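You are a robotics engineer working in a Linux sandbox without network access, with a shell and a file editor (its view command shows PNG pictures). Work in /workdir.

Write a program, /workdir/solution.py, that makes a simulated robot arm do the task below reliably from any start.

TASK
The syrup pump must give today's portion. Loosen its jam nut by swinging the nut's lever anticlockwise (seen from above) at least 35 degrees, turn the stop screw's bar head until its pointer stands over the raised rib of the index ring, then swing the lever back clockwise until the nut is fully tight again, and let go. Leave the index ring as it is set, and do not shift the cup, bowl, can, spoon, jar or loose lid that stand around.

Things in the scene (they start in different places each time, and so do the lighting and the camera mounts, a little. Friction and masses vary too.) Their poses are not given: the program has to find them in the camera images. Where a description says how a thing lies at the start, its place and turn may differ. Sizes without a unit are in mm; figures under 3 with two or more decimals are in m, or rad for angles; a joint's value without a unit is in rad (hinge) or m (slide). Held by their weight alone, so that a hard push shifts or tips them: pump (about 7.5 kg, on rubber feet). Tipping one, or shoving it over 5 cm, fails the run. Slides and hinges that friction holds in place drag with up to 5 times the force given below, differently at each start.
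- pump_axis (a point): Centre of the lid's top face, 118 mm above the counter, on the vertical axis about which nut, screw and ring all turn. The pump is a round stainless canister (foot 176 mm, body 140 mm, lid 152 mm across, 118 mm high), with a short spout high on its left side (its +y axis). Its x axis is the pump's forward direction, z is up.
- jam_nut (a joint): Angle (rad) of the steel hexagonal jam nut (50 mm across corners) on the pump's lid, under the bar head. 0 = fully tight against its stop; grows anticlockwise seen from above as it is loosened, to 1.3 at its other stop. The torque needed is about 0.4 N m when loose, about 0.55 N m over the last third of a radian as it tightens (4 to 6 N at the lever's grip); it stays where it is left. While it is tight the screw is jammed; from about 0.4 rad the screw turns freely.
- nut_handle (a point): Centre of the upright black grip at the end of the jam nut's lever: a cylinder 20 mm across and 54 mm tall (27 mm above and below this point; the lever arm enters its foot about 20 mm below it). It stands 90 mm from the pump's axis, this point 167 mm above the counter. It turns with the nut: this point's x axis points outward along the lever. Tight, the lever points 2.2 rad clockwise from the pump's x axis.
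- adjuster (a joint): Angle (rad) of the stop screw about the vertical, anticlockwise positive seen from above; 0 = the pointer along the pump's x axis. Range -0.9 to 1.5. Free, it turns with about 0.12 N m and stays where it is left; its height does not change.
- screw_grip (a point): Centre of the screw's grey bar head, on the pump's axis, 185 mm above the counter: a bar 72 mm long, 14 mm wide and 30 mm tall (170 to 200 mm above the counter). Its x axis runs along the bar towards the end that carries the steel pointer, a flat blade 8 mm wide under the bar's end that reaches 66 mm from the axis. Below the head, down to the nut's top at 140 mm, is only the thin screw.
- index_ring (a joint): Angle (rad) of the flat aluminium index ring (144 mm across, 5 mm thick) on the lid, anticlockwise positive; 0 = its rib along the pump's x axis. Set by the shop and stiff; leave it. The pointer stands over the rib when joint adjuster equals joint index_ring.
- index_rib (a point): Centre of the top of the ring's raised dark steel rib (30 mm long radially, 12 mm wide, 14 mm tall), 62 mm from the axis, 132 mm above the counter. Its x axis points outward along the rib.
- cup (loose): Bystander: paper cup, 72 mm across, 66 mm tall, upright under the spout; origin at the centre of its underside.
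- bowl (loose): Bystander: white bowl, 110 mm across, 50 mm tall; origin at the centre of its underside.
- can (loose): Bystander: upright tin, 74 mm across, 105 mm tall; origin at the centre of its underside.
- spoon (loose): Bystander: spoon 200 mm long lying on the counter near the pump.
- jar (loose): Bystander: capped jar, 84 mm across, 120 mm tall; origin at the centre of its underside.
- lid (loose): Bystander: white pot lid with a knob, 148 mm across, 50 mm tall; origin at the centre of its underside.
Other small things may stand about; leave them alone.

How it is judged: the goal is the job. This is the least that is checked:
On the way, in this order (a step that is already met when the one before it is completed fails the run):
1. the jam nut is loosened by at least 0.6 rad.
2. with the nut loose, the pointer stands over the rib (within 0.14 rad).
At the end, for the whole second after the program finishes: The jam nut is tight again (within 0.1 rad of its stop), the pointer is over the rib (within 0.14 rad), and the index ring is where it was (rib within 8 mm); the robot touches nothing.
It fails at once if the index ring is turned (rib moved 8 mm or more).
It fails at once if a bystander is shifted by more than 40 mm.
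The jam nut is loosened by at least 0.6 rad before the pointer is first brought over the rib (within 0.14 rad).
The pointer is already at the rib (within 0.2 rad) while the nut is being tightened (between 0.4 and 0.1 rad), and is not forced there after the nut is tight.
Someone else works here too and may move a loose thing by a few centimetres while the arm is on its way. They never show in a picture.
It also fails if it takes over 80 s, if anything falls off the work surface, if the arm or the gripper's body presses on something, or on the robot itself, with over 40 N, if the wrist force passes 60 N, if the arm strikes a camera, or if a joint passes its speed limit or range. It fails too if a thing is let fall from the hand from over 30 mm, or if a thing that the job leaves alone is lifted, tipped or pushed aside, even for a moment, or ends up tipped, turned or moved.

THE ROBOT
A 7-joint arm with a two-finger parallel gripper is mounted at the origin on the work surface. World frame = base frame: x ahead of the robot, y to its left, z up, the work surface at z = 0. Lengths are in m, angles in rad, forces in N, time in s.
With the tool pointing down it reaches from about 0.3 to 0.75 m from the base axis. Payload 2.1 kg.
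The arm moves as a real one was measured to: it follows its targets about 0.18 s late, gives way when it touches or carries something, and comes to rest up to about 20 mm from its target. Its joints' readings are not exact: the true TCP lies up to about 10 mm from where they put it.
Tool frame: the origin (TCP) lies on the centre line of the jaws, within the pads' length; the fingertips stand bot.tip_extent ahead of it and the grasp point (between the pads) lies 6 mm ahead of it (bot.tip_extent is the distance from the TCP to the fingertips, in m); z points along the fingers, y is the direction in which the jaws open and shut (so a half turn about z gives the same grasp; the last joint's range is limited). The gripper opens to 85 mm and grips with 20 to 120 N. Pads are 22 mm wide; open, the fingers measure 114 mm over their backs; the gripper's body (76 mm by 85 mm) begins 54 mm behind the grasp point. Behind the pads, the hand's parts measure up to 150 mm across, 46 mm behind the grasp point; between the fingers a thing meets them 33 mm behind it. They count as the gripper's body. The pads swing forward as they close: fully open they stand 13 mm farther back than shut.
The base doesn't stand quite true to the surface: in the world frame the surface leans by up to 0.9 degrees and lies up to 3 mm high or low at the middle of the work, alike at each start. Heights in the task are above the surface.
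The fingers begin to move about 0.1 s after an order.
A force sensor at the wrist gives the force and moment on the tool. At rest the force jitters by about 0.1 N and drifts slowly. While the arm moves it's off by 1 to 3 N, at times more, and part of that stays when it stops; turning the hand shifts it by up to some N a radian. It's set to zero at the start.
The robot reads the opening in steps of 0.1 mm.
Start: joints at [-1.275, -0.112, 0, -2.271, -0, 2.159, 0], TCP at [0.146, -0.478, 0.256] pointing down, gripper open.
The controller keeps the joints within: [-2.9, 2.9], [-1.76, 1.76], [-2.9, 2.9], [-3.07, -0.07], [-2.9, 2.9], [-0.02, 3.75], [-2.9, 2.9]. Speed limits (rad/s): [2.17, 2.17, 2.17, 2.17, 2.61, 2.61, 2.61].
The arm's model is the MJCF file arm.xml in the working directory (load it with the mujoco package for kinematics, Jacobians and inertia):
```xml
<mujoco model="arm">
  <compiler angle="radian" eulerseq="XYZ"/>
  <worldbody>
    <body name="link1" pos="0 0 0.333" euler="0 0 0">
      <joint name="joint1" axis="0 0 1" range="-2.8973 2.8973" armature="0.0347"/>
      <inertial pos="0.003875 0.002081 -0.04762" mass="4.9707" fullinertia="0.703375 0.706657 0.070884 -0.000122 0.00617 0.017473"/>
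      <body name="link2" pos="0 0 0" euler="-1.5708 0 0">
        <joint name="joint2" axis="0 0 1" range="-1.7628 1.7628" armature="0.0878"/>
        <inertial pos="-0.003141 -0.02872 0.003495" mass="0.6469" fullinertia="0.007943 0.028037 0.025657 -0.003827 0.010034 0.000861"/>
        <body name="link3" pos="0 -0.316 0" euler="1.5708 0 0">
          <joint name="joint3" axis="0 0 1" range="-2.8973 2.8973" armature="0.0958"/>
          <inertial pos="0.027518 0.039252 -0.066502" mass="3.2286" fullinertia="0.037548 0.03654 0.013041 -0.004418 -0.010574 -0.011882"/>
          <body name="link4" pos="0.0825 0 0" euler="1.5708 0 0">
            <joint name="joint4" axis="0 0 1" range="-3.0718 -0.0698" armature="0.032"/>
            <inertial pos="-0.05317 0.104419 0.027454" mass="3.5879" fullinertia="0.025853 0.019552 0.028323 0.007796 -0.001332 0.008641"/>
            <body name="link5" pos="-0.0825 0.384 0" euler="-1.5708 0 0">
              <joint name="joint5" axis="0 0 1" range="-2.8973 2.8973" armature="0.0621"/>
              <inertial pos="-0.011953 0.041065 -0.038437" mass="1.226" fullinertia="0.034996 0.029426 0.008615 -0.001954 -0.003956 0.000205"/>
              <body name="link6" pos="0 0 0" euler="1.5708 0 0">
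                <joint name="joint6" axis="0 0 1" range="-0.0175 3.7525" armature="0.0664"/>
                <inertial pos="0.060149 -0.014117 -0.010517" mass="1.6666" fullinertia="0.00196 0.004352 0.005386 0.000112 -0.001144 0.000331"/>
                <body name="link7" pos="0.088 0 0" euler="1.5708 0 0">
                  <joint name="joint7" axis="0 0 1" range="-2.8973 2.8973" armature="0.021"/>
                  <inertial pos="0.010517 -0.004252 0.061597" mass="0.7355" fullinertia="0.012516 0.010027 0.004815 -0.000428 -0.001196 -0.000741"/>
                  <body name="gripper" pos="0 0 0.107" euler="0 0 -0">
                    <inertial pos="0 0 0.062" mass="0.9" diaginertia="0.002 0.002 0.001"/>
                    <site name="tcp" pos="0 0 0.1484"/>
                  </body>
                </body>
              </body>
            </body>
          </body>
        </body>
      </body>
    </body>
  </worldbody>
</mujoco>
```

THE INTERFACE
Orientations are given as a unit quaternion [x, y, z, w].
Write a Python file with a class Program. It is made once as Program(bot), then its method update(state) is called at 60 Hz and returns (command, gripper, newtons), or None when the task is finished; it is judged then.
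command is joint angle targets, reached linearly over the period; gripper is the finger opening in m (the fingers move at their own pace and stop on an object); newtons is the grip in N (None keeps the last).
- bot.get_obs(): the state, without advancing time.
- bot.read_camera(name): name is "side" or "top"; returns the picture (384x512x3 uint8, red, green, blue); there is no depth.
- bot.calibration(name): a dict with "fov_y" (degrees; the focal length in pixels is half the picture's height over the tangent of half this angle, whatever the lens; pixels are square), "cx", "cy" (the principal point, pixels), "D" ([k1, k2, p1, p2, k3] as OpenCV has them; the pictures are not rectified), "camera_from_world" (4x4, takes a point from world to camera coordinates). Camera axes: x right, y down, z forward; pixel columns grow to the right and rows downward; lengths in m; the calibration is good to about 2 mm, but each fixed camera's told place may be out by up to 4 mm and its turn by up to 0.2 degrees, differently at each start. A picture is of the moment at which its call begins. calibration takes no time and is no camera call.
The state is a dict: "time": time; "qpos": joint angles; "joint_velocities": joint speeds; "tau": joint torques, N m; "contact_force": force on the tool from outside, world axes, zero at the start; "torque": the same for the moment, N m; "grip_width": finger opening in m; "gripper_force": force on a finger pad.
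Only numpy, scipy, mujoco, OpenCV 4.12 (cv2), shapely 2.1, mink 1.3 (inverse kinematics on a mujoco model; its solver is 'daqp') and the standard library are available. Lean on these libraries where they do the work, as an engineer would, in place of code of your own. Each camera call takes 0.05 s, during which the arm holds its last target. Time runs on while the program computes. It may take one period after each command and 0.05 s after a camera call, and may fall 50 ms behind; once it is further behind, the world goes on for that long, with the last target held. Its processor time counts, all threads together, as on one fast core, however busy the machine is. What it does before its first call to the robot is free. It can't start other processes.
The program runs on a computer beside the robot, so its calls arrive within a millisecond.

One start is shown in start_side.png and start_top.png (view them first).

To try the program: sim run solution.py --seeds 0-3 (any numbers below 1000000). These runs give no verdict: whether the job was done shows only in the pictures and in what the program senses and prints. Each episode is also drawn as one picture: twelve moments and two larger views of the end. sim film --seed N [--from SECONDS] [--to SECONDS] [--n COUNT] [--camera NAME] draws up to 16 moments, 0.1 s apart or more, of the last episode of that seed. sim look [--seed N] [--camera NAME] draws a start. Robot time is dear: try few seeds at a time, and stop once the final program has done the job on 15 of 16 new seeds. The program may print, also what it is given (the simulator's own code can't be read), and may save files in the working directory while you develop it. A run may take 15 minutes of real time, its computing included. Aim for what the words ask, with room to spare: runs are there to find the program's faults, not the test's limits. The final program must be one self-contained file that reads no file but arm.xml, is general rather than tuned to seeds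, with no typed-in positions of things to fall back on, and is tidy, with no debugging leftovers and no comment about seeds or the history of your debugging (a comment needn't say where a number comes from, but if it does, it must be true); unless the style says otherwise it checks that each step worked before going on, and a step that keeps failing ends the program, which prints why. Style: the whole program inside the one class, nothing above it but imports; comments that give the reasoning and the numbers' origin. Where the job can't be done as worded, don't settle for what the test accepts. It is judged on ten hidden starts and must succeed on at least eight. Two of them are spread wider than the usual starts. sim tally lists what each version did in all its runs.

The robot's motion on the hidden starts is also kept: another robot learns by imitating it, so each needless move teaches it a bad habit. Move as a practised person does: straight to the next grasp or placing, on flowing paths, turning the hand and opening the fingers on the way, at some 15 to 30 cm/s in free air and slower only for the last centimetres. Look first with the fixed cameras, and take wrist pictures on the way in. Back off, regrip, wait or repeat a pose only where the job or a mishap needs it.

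View /workdir/start_side.png

View /workdir/start_top.png

```bash
cd /workdir; ls -la; sim --help; sim run --help; sim look --help; sim film --help; nproc; python -V
```

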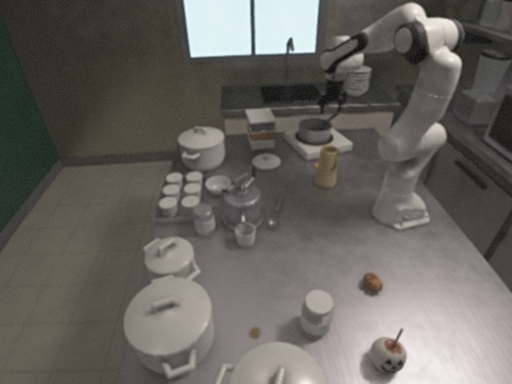

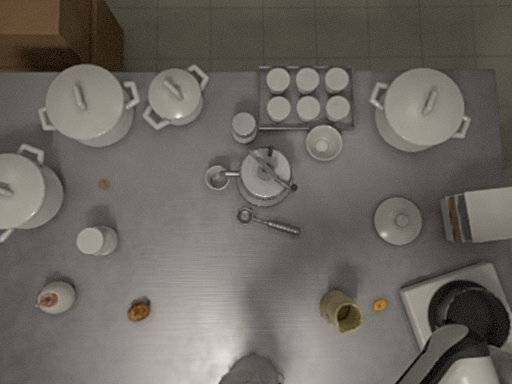

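```text
total 532
drwxr-xr-x  3 agent agent   4096 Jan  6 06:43 .
drwxr-xr-x 23 root  root    4096 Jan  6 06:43 ..
-rw-r--r--  1 agent agent   2535 Jan  1  1970 arm.xml
drwxr-xr-x  2 agent agent   4096 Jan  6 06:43 pics
-rw-r--r--  1 agent agent 256822 Jan  1  1970 start_side.png
-rw-r--r--  1 agent agent 267008 Jan  1  1970 start_top.png
usage: sim [-h] {run,look,film,tally} ...

positional arguments:
  {run,look,film,tally}

options:
  -h, --help            show this help message and exit
usage: sim run [-h] [--seeds SEEDS] [--film] program

positional arguments:
  program

options:
  -h, --help     show this help message and exit
  --seeds SEEDS
  --film
usage: sim look [-h] [--seed SEED] [--camera CAMERA]

options:
  -h, --help       show this help message and exit
  --seed SEED
  --camera CAMERA
usage: sim film [-h] [--seed SEED] [--from START] [--to STOP] [--n N]
                [--camera CAMERA]

options:
  -h, --help       show this help message and exit
  --seed SEED
  --from START
  --to STOP
  --n N
  --camera CAMERA
4
Python 3.13.15
```

```bash
cd /workdir; ls pics; mkdir -p data; cat > grab.py <<'E'
import numpy as np, cv2, pickle, time, os
class Program:
    def __init__(s,bot):
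        d={}
        for n in ('top','side'):
            d[n]=[bot.read_camera(n) for _ in range(3)]; d[n+'_cal']=bot.calibration(n)
            print(n,d[n+'_cal'])
        print(bot.get_obs(), bot.tip_extent, [a for a in dir(bot) if a[0]!='_'])
        k=len(os.listdir('data'))
        pickle.dump(d,open(f'data/g{k}.pkl','wb'))
    def update(s,st): return None
E
sim run grab.py --seeds 0-1; ls data pics; sim look --seed 2; python -c "
import cv2
a=cv2.imread('start_top.png')[125:225,215:315];b=cv2.imread('start_side.png')[150:250,192:292]
cv2.imwrite('z.png',cv2.resize(cv2.hconcat([a,b]),None,fx=7,fy=7,interpolation=cv2.INTER_CUBIC))"
```

View /workdir/z.png

```text
seed 0: ran (1.6 s)
  peaks (forces smoothed over 0.04 s; joint_speed as a share of its limit): {'wrist_N': 0.09, 'joint_speed': 0.0}
  printed:
    top {'fov_y': 50.57952733355498, 'cx': 258.4866899308872, 'cy': 192.38827531063498, 'D': array([0.01773308, 0.        , 0.        , 0.        , 0.        ]), 'camera_from_world': array([[ 0.01251562, -0.99988163, -0.00894886, -0.01996413],
           [-0.99366285, -0.01143702, -0.11181834,  0.53603256],
           [ 0.11170276,  0.01029163, -0.99368837,  1.22307858],
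           [ 0.        ,  0.        ,  0.        ,  1.        ]])}
    side {'fov_y': 63.681311986662706, 'cx': 255.26896062946065, 'cy': 192.94477897270218, 'D': array([-0.0732702,  0.       ,  0.       ,  0.       ,  0.       ]), 'camera_from_world': array([[-0.99688137,  0.07831975, -0.00967229,  0.53018353],
           [ 0.05746448,  0.63643558, -0.76918631,  0.07838131],
           [-0.05408669, -0.76734331, -0.63895138,  1.25543671],
           [ 0.        ,  0.        ,  0.        ,  1.        ]])}
    {'time': 0.3, 'qpos': array([-1.27499405e+00, -1.11913452e-01, -6.68782759e-07, -2.27367682e+00,
           -1.00669261e-06,  2.15917895e+00, -3.66490024e-06]), 'joint_velocities': array([-0.00073767,  0.00075539, -0.00015852, -0.00158578, -0.00012822,
            0.00148601,  0.00020238]), 'tau': array([ -0.24547757, -26.05567658,  -0.40394258,  22.8138634 ,
             0.58075697,   2.59083889,  -0.05609828]), 'contact_force': array([-0.09038201, -0.05062717,  0.02538753]), 'torque': array([-0.00995429,  0.00626099, -0.02024479]), 'gripper_force': 0.0, 'grip_width': 0.08542799999999999} 0.025 ['MotionError', 'calibration', 'get_obs', 'read_camera', 'tip_extent']
seed 1: ran (1.6 s)
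  peaks (forces smoothed over 0.04 s; joint_speed as a share of its limit): {'wrist_N': 0.09, 'joint_speed': 0.0}
  printed:
    top {'fov_y': 50.57952733355498, 'cx': 258.4866899308872, 'cy': 192.38827531063498, 'D': array([0.01773308, 0.        , 0.        , 0.        , 0.        ]), 'camera_from_world': array([[ 0.01405149, -0.9997352 ,  0.0182233 , -0.03488612],
           [-0.99325015, -0.01605431, -0.11487561,  0.54000994],
           [ 0.11513775, -0.01648612, -0.99321272,  1.20428521],
           [ 0.        ,  0.        ,  0.        ,  1.        ]])}
    side {'fov_y': 63.681311986662706, 'cx': 255.26896062946065, 'cy': 192.94477897270218, 'D': array([-0.0732702,  0.       ,  0.       ,  0.       ,  0.       ]), 'camera_from_world': array([[-0.99340076,  0.1144476 , -0.00752809,  0.51133456],
           [ 0.07815075,  0.62738235, -0.77477987,  0.07569066],
           [-0.0839487 , -0.77025524, -0.63218627,  1.26663418],
           [ 0.        ,  0.        ,  0.        ,  1.        ]])}
    {'time': 0.3, 'qpos': array([-1.27500314e+00, -1.11922025e-01,  1.12783790e-05, -2.27365606e+00,
            6.49384866e-06,  2.15918315e+00,  3.34944653e-06]), 'joint_velocities': array([-0.00073404, -0.00086921, -0.00050116, -0.00098475,  0.00013602,
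            0.00252641, -0.00055191]), 'tau': array([-1.61468386e-01, -2.60210977e+01, -4.09865449e-01,  2.28135616e+01,
            5.25911694e-01,  2.47473039e+00,  2.49952517e-02]), 'contact_force': array([-0.07800379, -0.03610304,  0.03010805]), 'torque': array([-0.00607031, -0.00609052,  0.00438669]), 'gripper_force': 0.0, 'grip_width': 0.08542799999999999} 0.025 ['MotionError', 'calibration', 'get_obs', 'read_camera', 'tip_extent']
2 run
data:
g0.pkl
g1.pkl

pics:
picture: /workdir/pics/look_1.png
```

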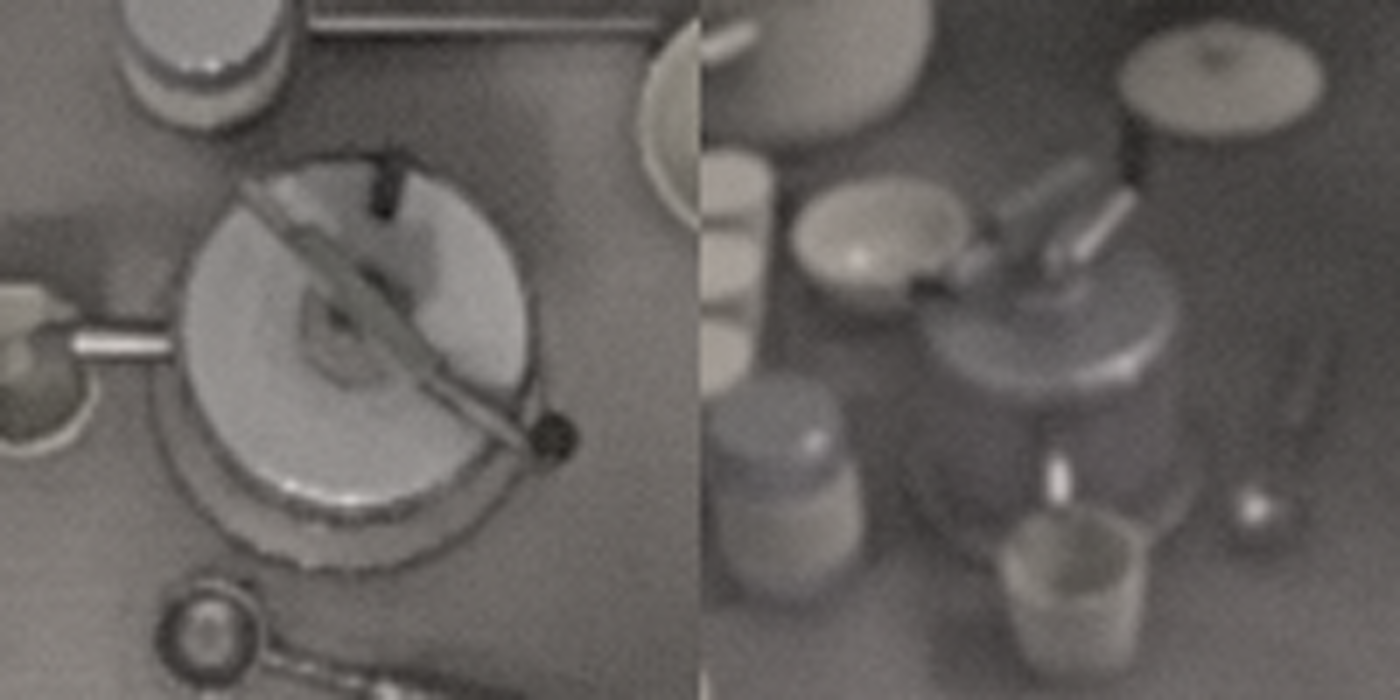

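```bash
cd /workdir; sed -i '/print/d' grab.py; sim run grab.py --seeds 2-13 | tail -3; cat > mos.py <<'E'
import pickle,cv2,numpy as np
ims=[pickle.load(open(f'data/g{k}.pkl','rb'))['top'][0][60:290,130:400,::-1] for k in range(14)]
ims+= [ims[0]*0]
cv2.imwrite('z.png',cv2.resize(cv2.vconcat([cv2.hconcat(ims[i:i+5]) for i in (0,5,10)]),None,fx=1.4,fy=1.4,interpolation=cv2.INTER_CUBIC))
E
python mos.py
```

View /workdir/z.png

View /workdir/pics/look_1.png

```text
seed 13: ran (1.6 s)
  peaks (forces smoothed over 0.04 s; joint_speed as a share of its limit): {'wrist_N': 0.09, 'joint_speed': 0.0}
12 run
```

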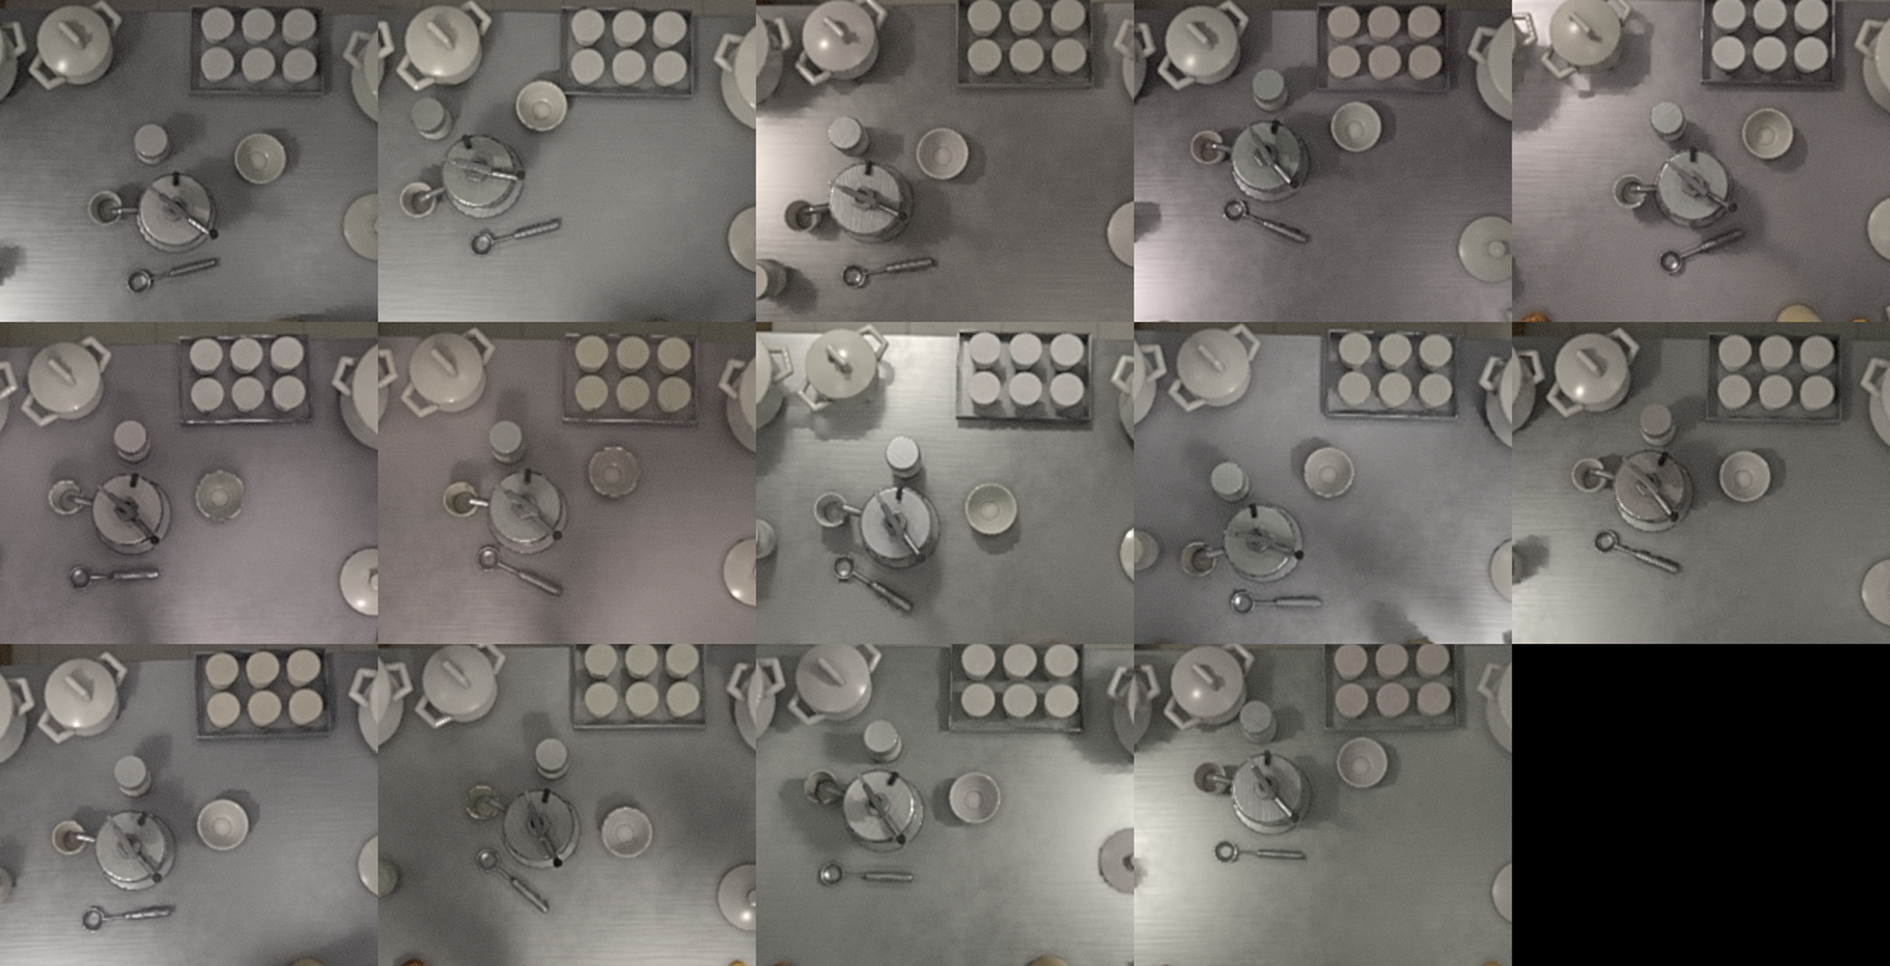

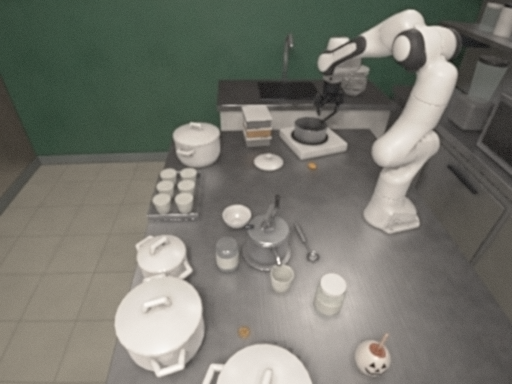

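```bash
cd /workdir; cat > vis.py <<'E'
import pickle,cv2,numpy as np
def proj(cal,P):
    P=np.asarray(P,float);T=cal['camera_from_world'];c=P@T[:3,:3].T+T[:3,3]
    f=192/np.tan(np.radians(cal['fov_y'])/2);x=c[...,:2]/c[...,2:]
    r2=(x**2).sum(-1,keepdims=True)
    return x*(1+cal['D'][0]*r2)*f+[cal['cx'],cal['cy']]
def rect(im,cal,c,z,half,res):
    g=np.arange(-half,half+res/2,res);X,Y=np.meshgrid(c[0]-g,c[1]-g,indexing='ij')
    uv=proj(cal,np.stack([X,Y,0*X+z],-1)).astype(np.float32)
    return cv2.remap(im,uv[...,0],uv[...,1],cv2.INTER_CUBIC)
def unproj(cal,uv,z):
    T=np.linalg.inv(cal['camera_from_world']);f=192/np.tan(np.radians(cal['fov_y'])/2)
    d=T[:3,:3]@[(uv[0]-cal['cx'])/f,(uv[1]-cal['cy'])/f,1];return T[:3,3]+d*(z-T[2,3])/d[2]
if __name__=='__main__':
    px=[(175,208),(480,170),(866,197),(1268,155),(1692,185),(128,508),(525,508),(897,522),(1260,540),(1650,484),(132,845),(540,823),(880,805),(1268,788)]
    o=[];o2=[]
    for k in range(14):
        d=pickle.load(open(f'data/g{k}.pkl','rb'));u=(px[k][0]/1.4%270+130,px[k][1]/1.4%230+60)
        c=unproj(d['top_cal'],u,.123);print(k,c,np.linalg.inv(d['top_cal']['camera_from_world'])[:3,3],np.std(d['top'][0].astype(float)-d['top'][1])/1.41)
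        im=np.mean(d['top'],0).astype(np.float32)
        r=rect(im,d['top_cal'],c,.123,.12,.00065);o.append(np.clip(r/np.percentile(r,99.5)*255,0,255).astype(np.uint8)[...,::-1])
        u=proj(d['side_cal'],c);r=cv2.getRectSubPix(np.mean(d['side'],0).astype(np.float32),(74,74),tuple(u));r=cv2.resize(r,None,fx=5,fy=5,interpolation=cv2.INTER_CUBIC)
        o2.append(np.clip(r/np.percentile(r,99.5)*255,0,255).astype(np.uint8)[...,::-1])
    for o,n in((o,'z.png'),(o2,'z2.png')):
        o.append(o[0]*0);cv2.imwrite(n,cv2.vconcat([cv2.hconcat(o[i:i+5]) for i in (0,5,10)]))
E
python vis.py
```

View /workdir/z.png

View /workdir/z2.png

```text
0 [ 0.47940507 -0.00516088  0.123     ] [ 0.39626426 -0.02641862  1.27511857] 2.6513396066380635
1 [0.55839217 0.13187677 0.123     ] [ 0.39819646 -0.00635341  1.25878111] 2.5012197534568616
2 [0.49371727 0.15124876 0.123     ] [ 0.39426888 -0.03404577  1.25752592] 2.5534934216082497
3 [0.58342475 0.07148949 0.123     ] [ 0.40084894 -0.02621041  1.29005688] 2.6286256385238573
4 [ 0.5072138  -0.01814823  0.123     ] [ 0.42370936 -0.03926667  1.29002293] 2.635966220201632
5 [0.54280628 0.08156878 0.123     ] [ 0.41308683 -0.03419214  1.28259075] 2.5399331333694293
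6 [0.53839391 0.04241862 0.123     ] [ 0.39371046 -0.02222111  1.25565866] 2.7009926473349894
7 [0.4992556  0.08159018 0.123     ] [ 0.38492826 -0.02590246  1.26588162] 2.3989603171180267
8 [0.45695784 0.09924045 0.123     ] [ 0.39733208 -0.01168067  1.29072868] 2.5476052091610777
9 [0.58808105 0.08485186 0.123     ] [ 0.41053499 -0.03275302  1.27454967] 2.5657565176220873
10 [0.49888006 0.11063385 0.123     ] [ 0.39323223 -0.03238837  1.27893464] 2.438299996143019
11 [0.51888667 0.03703252 0.123     ] [ 0.41138028 -0.02646501  1.29420993] 2.534749660875353
12 [0.56252838 0.11198509 0.123     ] [ 0.4066585  -0.01424116  1.26376367] 2.391808335675716
13 [0.60545794 0.09157187 0.123     ] [ 0.42110146 -0.01677218  1.28623632] 2.515272286284127
```

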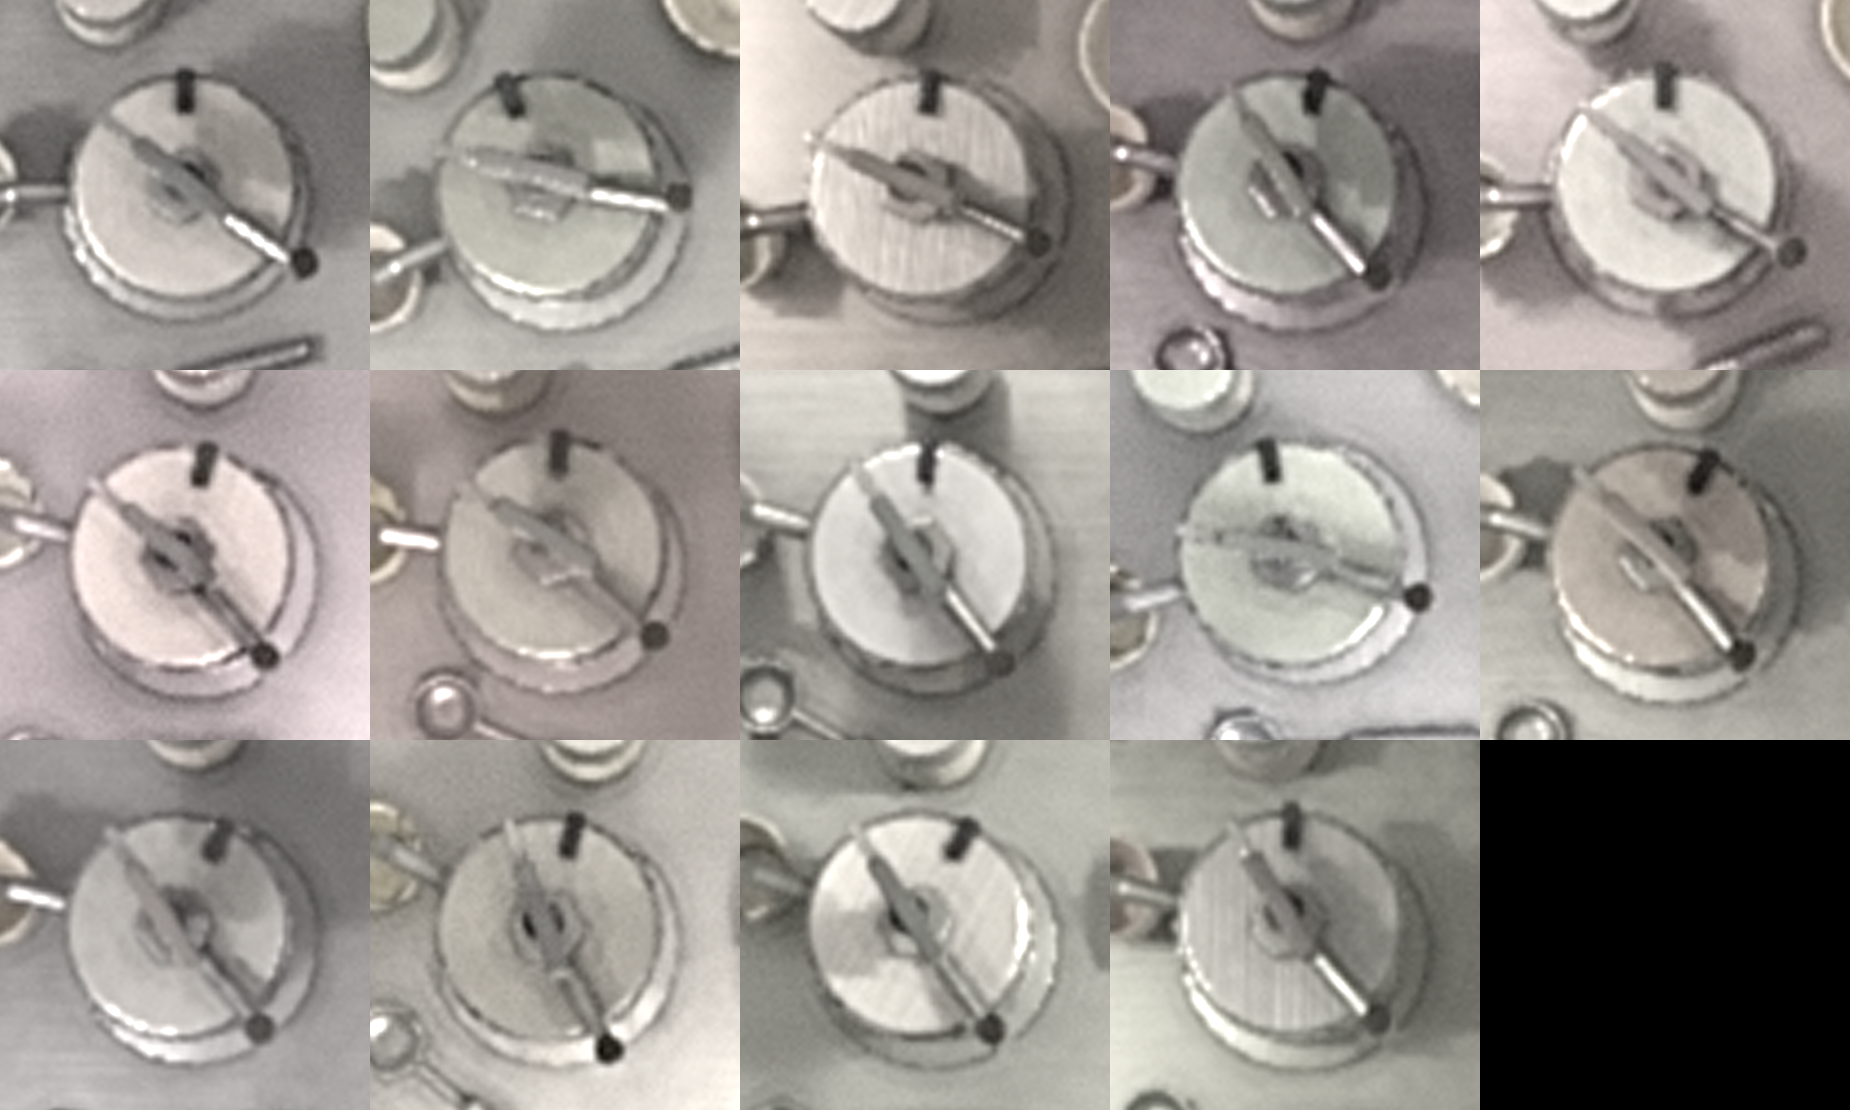

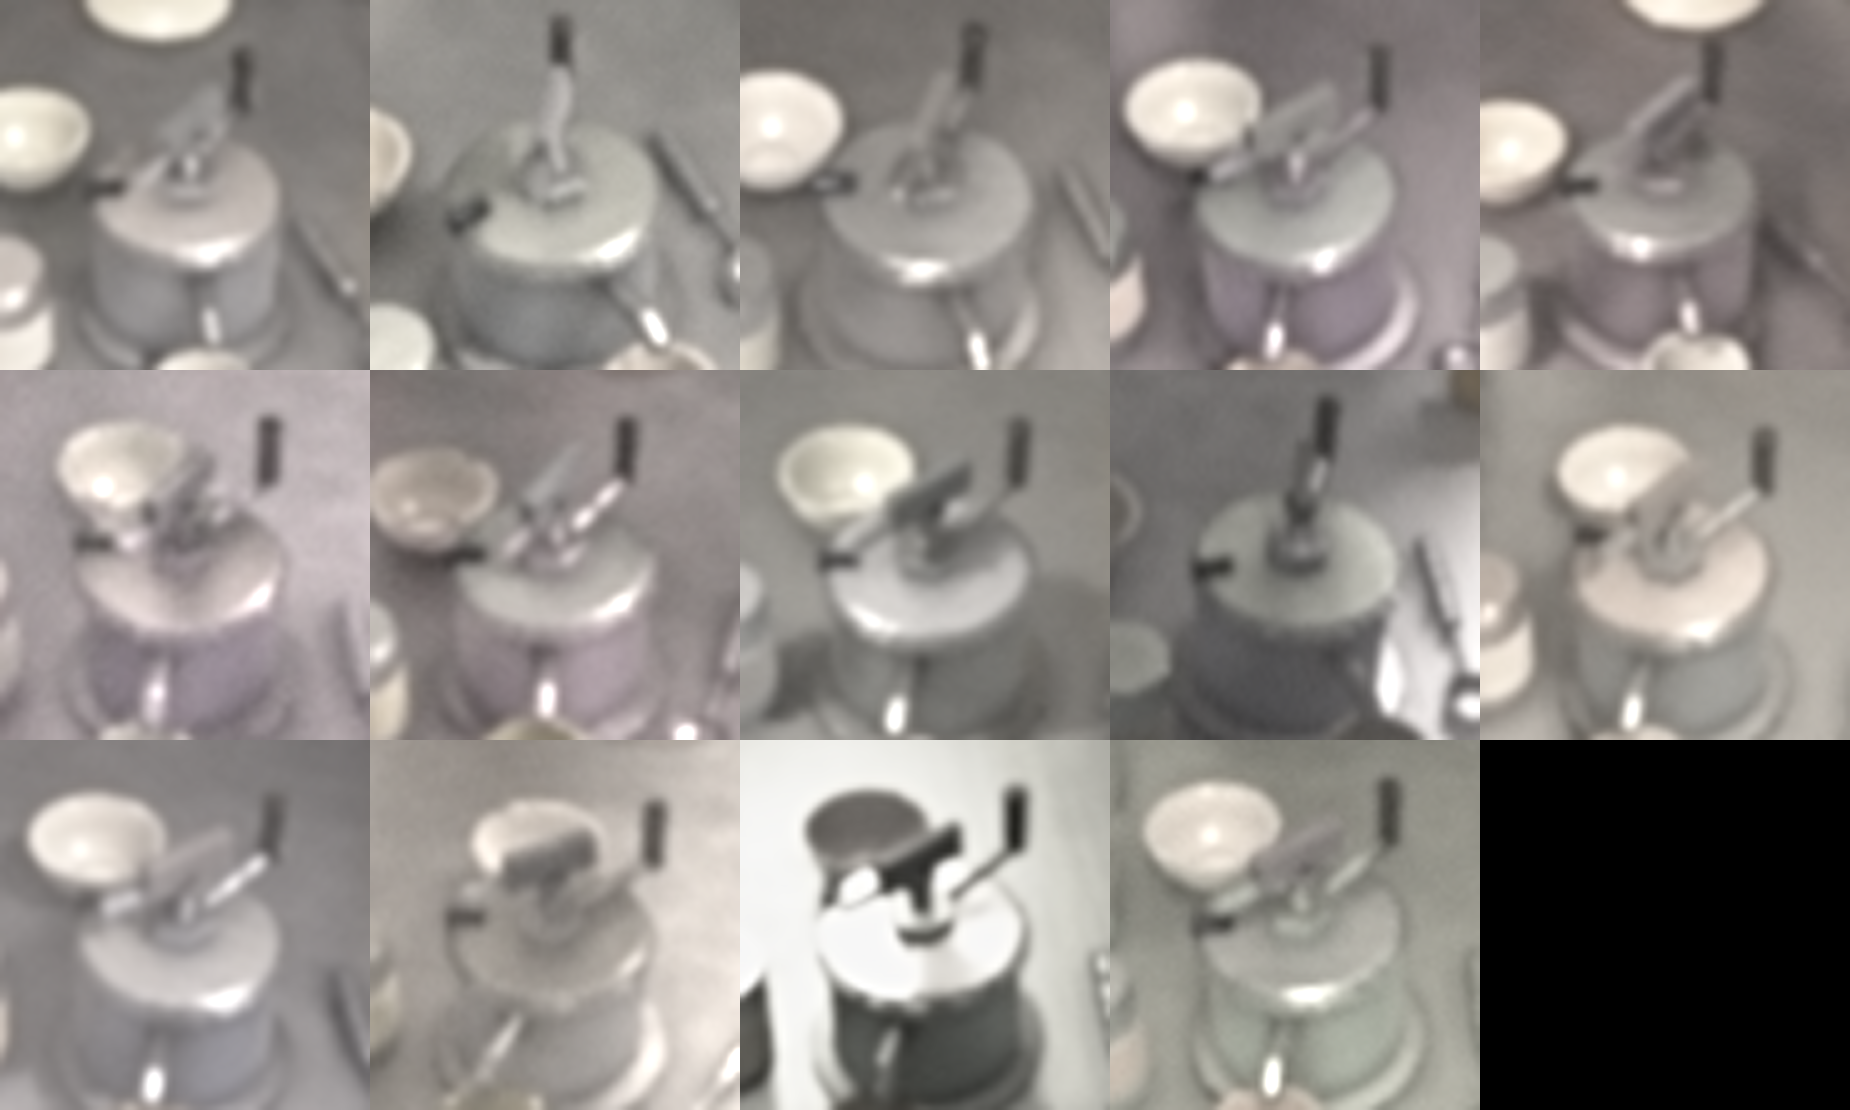

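```bash
cd /workdir; cat > per.py <<'E'
import cv2, numpy as np
from scipy import ndimage, optimize
class P:
    LID_Z, LID_R = 0.121, 0.073
    RIB_Z, RIB_R = 0.130, 0.062
    GRIP_R = 0.090
    TIGHT = -2.2
    BAR_RANGE = (-0.9, 1.5)
#<<
    @staticmethod
    def radial(angle):
        """Horizontal unit vector(s) at the given angle(s)."""
        return np.stack([np.cos(angle), np.sin(angle), np.zeros_like(angle)], -1)

    def sample(self, picture, points):
        """The top picture's values at world points (any shape x 3)."""
        cal = self.calibration
        pose = cal["camera_from_world"]
        seen = points @ pose[:3, :3].T + pose[:3, 3]
        xy = seen[..., :2] / seen[..., 2:]
        r2 = (xy ** 2).sum(-1, keepdims=True)
        k1, k2, _, _, k3 = cal["D"]  # this lens has no tangential terms
        focal = picture.shape[0] / 2 / np.tan(np.radians(cal["fov_y"]) / 2)
        uv = xy * (1 + r2 * (k1 + r2 * (k2 + r2 * k3))) * focal + [cal["cx"], cal["cy"]]
        return ndimage.map_coordinates(picture, [uv[..., 1], uv[..., 0]], order=1, mode="nearest")

    def patch(self, picture, axis, angles, along, across, z):
        """Samples on a grid that turns about the axis: [angle, along, across]."""
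        angles = np.atleast_1d(angles)[:, None, None]
        points = (np.asarray(along)[:, None, None] * self.radial(angles)
                  + np.asarray(across)[:, None] * self.radial(angles + np.pi / 2))
        return self.sample(picture, points + [axis[0], axis[1], z])

    def rim_score(self, picture, axis):
        """Edge strength round the lid's rim, whether it is lighter or darker than its
        surroundings. The square root keeps single highlights from pulling the fit."""
        angles = np.linspace(0, 2 * np.pi, 90, endpoint=False)
        radii = self.LID_R + np.array([-0.002, 0.002])
        ring = self.patch(picture, axis, angles, radii, [0.0], self.LID_Z)[..., 0]
        return np.sqrt(np.abs(ring[:, 1] - ring[:, 0]) + 0.01).mean()

    def rib_score(self, picture, axis, angles):
        """How much darker a 12 mm strip is than the darker of its two flanks."""
        along = self.RIB_R + np.linspace(-0.011, 0.005, 5)
        strip = self.patch(picture, axis, angles, along, [-0.012, -0.003, 0.003, 0.012],
                           self.RIB_Z).mean(1)
        return np.minimum(strip[:, 0], strip[:, 3]) - strip[:, 1:3].mean(1)

    def grip_score(self, picture, axis, angles):
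        """How much darker a 20 mm spot on the grip's circle is than what surrounds it."""
        spots = self.GRIP_R * self.radial(np.atleast_1d(angles)) + [axis[0], axis[1], 0.180]
        around = self.radial(np.linspace(0, 2 * np.pi, 12, endpoint=False))
        inner = self.sample(picture, spots[:, None] + 0.006 * around)
        outer = self.sample(picture, spots[:, None] + 0.017 * around)
        return np.sort(outer, 1)[:, :6].mean(1) - inner.mean(1)

    def bar_score(self, picture, axis, angles):
        """Strength of the long edges of the bar and of its pointer, of either sign."""
        score = 0.0
        for start, end, half_width, z in ((0.014, 0.034, 0.007, 0.195), (-0.034, -0.014, 0.007, 0.195),
                                          (0.040, 0.052, 0.004, 0.168), (0.052, 0.064, 0.004, 0.168)):
            across = np.add.outer([-half_width, half_width], [-0.0025, 0.0025]).ravel()
            strip = self.patch(picture, axis, angles, np.linspace(start, end, 7), across, z).mean(1)
            score += np.sqrt(np.abs(strip[:, 1::2] - strip[:, ::2]) + 0.01).sum(1)
        return score

    def circles(self, picture):
        """Centres of the best lid-sized circles within the arm's reach."""
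        step = 0.002
        xs, ys = np.arange(0.20, 0.86, step), np.arange(-0.50, 0.50, step)
        grid = np.stack(np.meshgrid(xs, ys, [self.LID_Z], indexing="ij"), -1)[:, :, 0]
        gx, gy = np.gradient(self.sample(picture, grid))
        # Doubling the gradient's angle makes an edge count alike for both signs.
        edges = (gx + 1j * gy) ** 2 / (gx ** 2 + gy ** 2 + 0.02 ** 2)
        span = np.arange(-42, 43) * step
        offset = span[:, None] + 1j * span
        ring = np.exp(2j * np.angle(offset) - ((np.abs(offset) - self.LID_R) / 0.003) ** 2)
        votes = cv2.filter2D(edges.real, -1, ring.real) + cv2.filter2D(edges.imag, -1, ring.imag)
        i, j = np.nonzero(votes == ndimage.maximum_filter(votes, 9))
        return [grid[i[k], j[k], :2] for k in np.argsort(-votes[i, j])[:12]]

    def find_pump(self, picture):
        """The pump's axis and the world angles of its lever and rib, or None.

        Of the round things, only the pump has both a black grip and a dark rib."""
        angles = np.arange(-np.pi, np.pi, 0.02)

        def marks(axis):
            grip, rib = self.grip_score(picture, axis, angles), self.rib_score(picture, axis, angles)
            return min(grip.max(), rib.max()), angles[grip.argmax()], angles[rib.argmax()]

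        axis = max(self.circles(picture), key=lambda centre: marks(centre)[0])
        axis = optimize.minimize(lambda centre: -self.rim_score(picture, centre), axis, method="Nelder-Mead",
                                 options={"initial_simplex": axis + [[0, 0], [0.001, 0], [0, 0.001]],
                                          "xatol": 1e-4}).x
        contrast, lever, rib = marks(axis)
#>>
        bars=lever-self.TIGHT+np.arange(-.9,1.5,.02)
        s=self.bar_score(picture,axis,bars)
        self.dbg=[round(marks(c)[0],2) for c in self.circles(picture)], self.grip_score(picture,axis,lever),self.rib_score(picture,axis,rib), s.max(), s[abs(bars-bars[s.argmax()])>.3].max()
        return axis,lever,rib,bars[s.argmax()]
if __name__=='__main__':
    import pickle,time,vis
    o=[]
    for k in range(14):
        d=pickle.load(open(f'data/g{k}.pkl','rb'));p=P();p.calibration=cal=d['top_cal']
        im=np.mean(d['top'],0).astype(np.float32)
        t=time.time();a,l,r,b=p.find_pump(np.log(im.mean(2)+5));print(k,a.round(4),np.round([l+2.2,r-l-2.2,b-l-2.2],2),round(time.time()-t,2),*[np.round(x,2) for x in p.dbg])
        u=vis.proj(cal,[*a,.14]).round().astype(int);c=im[u[1]-37:u[1]+37,u[0]-37:u[0]+37];c=cv2.resize(c,None,fx=5,fy=5,interpolation=cv2.INTER_CUBIC)
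        c=np.ascontiguousarray(np.clip(c/np.percentile(c,99.5)*255,0,255).astype(np.uint8)[...,::-1])
        def dot(P_,col):
            for q in np.atleast_2d(P_): cv2.circle(c,tuple(((vis.proj(cal,q)-u+37+.5)*5-.5).round().astype(int)),2,col,-1)
        dot([*a,.123]+.072*p.radial(np.arange(0,6.28,.3)),(0,255,0));dot([*a,.194]+.09*p.radial(l),(0,0,255));dot([*a,.132]+np.outer([.047,.062,.077],p.radial(r)),(0,255,255))
        dot([*a,.2]+np.outer([-.036,0,.036],p.radial(b)),(255,0,0));dot([*a,.168]+.066*p.radial(b),(255,0,0));o.append(c)
    o.append(o[0]*0);cv2.imwrite('z.png',cv2.vconcat([cv2.hconcat(o[i:i+5]) for i in (0,5,10)]))
E
python per.py
```

View /workdir/z.png

```text
0 [ 0.4745 -0.0034] [ 0.08 -0.12 -0.14] 0.12 [0.04 0.73 0.01 0.14 0.09 0.19 0.04 0.05 0.19 0.14 0.   0.29] [0.76] [0.89] 3.99 3.46
1 [ 0.2191 -0.4752] [ 5.06 -8.08  0.2 ] 0.11 [-0.02  0.37  0.03  0.07  0.11  0.23  0.13  0.27  0.23  0.43  0.21  0.32] [0.7] [0.45] 4.06 4.02
2 [0.4881 0.155 ] [ 0.22 -0.36 -0.48] 0.12 [0.01 0.25 0.02 0.1  0.2  0.13 0.04 0.14 0.12 0.06 0.23 0.01] [0.25] [0.92] 3.78 3.71
3 [0.5873 0.0768] [-0.2  -0.14 -0.22] 0.11 [0.03 0.01 0.36 0.06 0.08 0.26 0.04 0.13 0.12 0.3  0.08 0.13] [0.36] [0.97] 3.54 3.27
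4 [ 0.7754 -0.299 ] [ 1.1  -1.04 -0.9 ] 0.11 [ 0.05  0.02  0.15  0.12  0.16 -0.    0.18  0.04  0.06  0.03  0.26  0.26] [0.18] [0.36] 4.37 3.68
5 [0.5421 0.0815] [-0.28  0.06 -0.02] 0.11 [-0.01  0.5   0.06  0.16  0.25  0.05  0.2   0.15  0.35  0.08  0.17  0.05] [0.61] [1.] 4.2 3.32
6 [0.5431 0.0407] [-0.14  0.1   0.08] 0.11 [0.02 0.44 0.06 0.07 0.12 0.15 0.19 0.15 0.14 0.25 0.03 0.04] [0.52] [0.69] 3.7 2.8
7 [ 0.7741 -0.2201] [ 2.32 -1.76 -0.06] 0.11 [0.04 0.21 0.01 0.17 0.23 0.03 0.14 0.21 0.01 0.06 0.07 0.02] [0.29] [0.23] 3.27 2.76
8 [0.4605 0.1011] [ 0.26 -0.02 -0.08] 0.11 [ 0.82  0.    0.07  0.09  0.08 -0.    0.19  0.06  0.18  0.38  0.17  0.37] [0.87] [1.06] 4.92 2.4
9 [0.5894 0.0878] [-0.28 -0.22 -0.34] 0.11 [ 0.04  0.01  0.62  0.11  0.23  0.   -0.    0.06  0.1   0.08  0.32  0.32] [0.6] [0.87] 3.91 3.02
10 [0.4947 0.1142] [-0.24 -0.18 -0.28] 0.11 [0.   0.39 0.04 0.1  0.19 0.02 0.05 0.23 0.09 0.19 0.24 0.07] [0.35] [0.65] 2.93 2.74
11 [0.5129 0.0402] [-0.46  0.24  0.2 ] 0.1 [0.03 0.95 0.09 0.11 0.06 0.02 0.19 0.38 0.17 0.22 0.21 0.13] [0.87] [0.93] 4.06 2.74
12 [0.5663 0.1163] [-0.34 -0.16 -0.3 ] 0.1 [ 0.64  0.04 -0.01  0.11  0.08  0.26  0.02  0.03  0.11  0.15  0.14  0.02] [0.62] [0.95] 4.27 3.47
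13 [0.5965 0.0768] [ 3.78 -3.54 -0.12] 0.1 [-0.    0.28  0.01  0.43  0.08  0.05  0.15  0.12  0.03  0.13  0.16  0.07] [0.43] [0.47] 4.6 3.01
```

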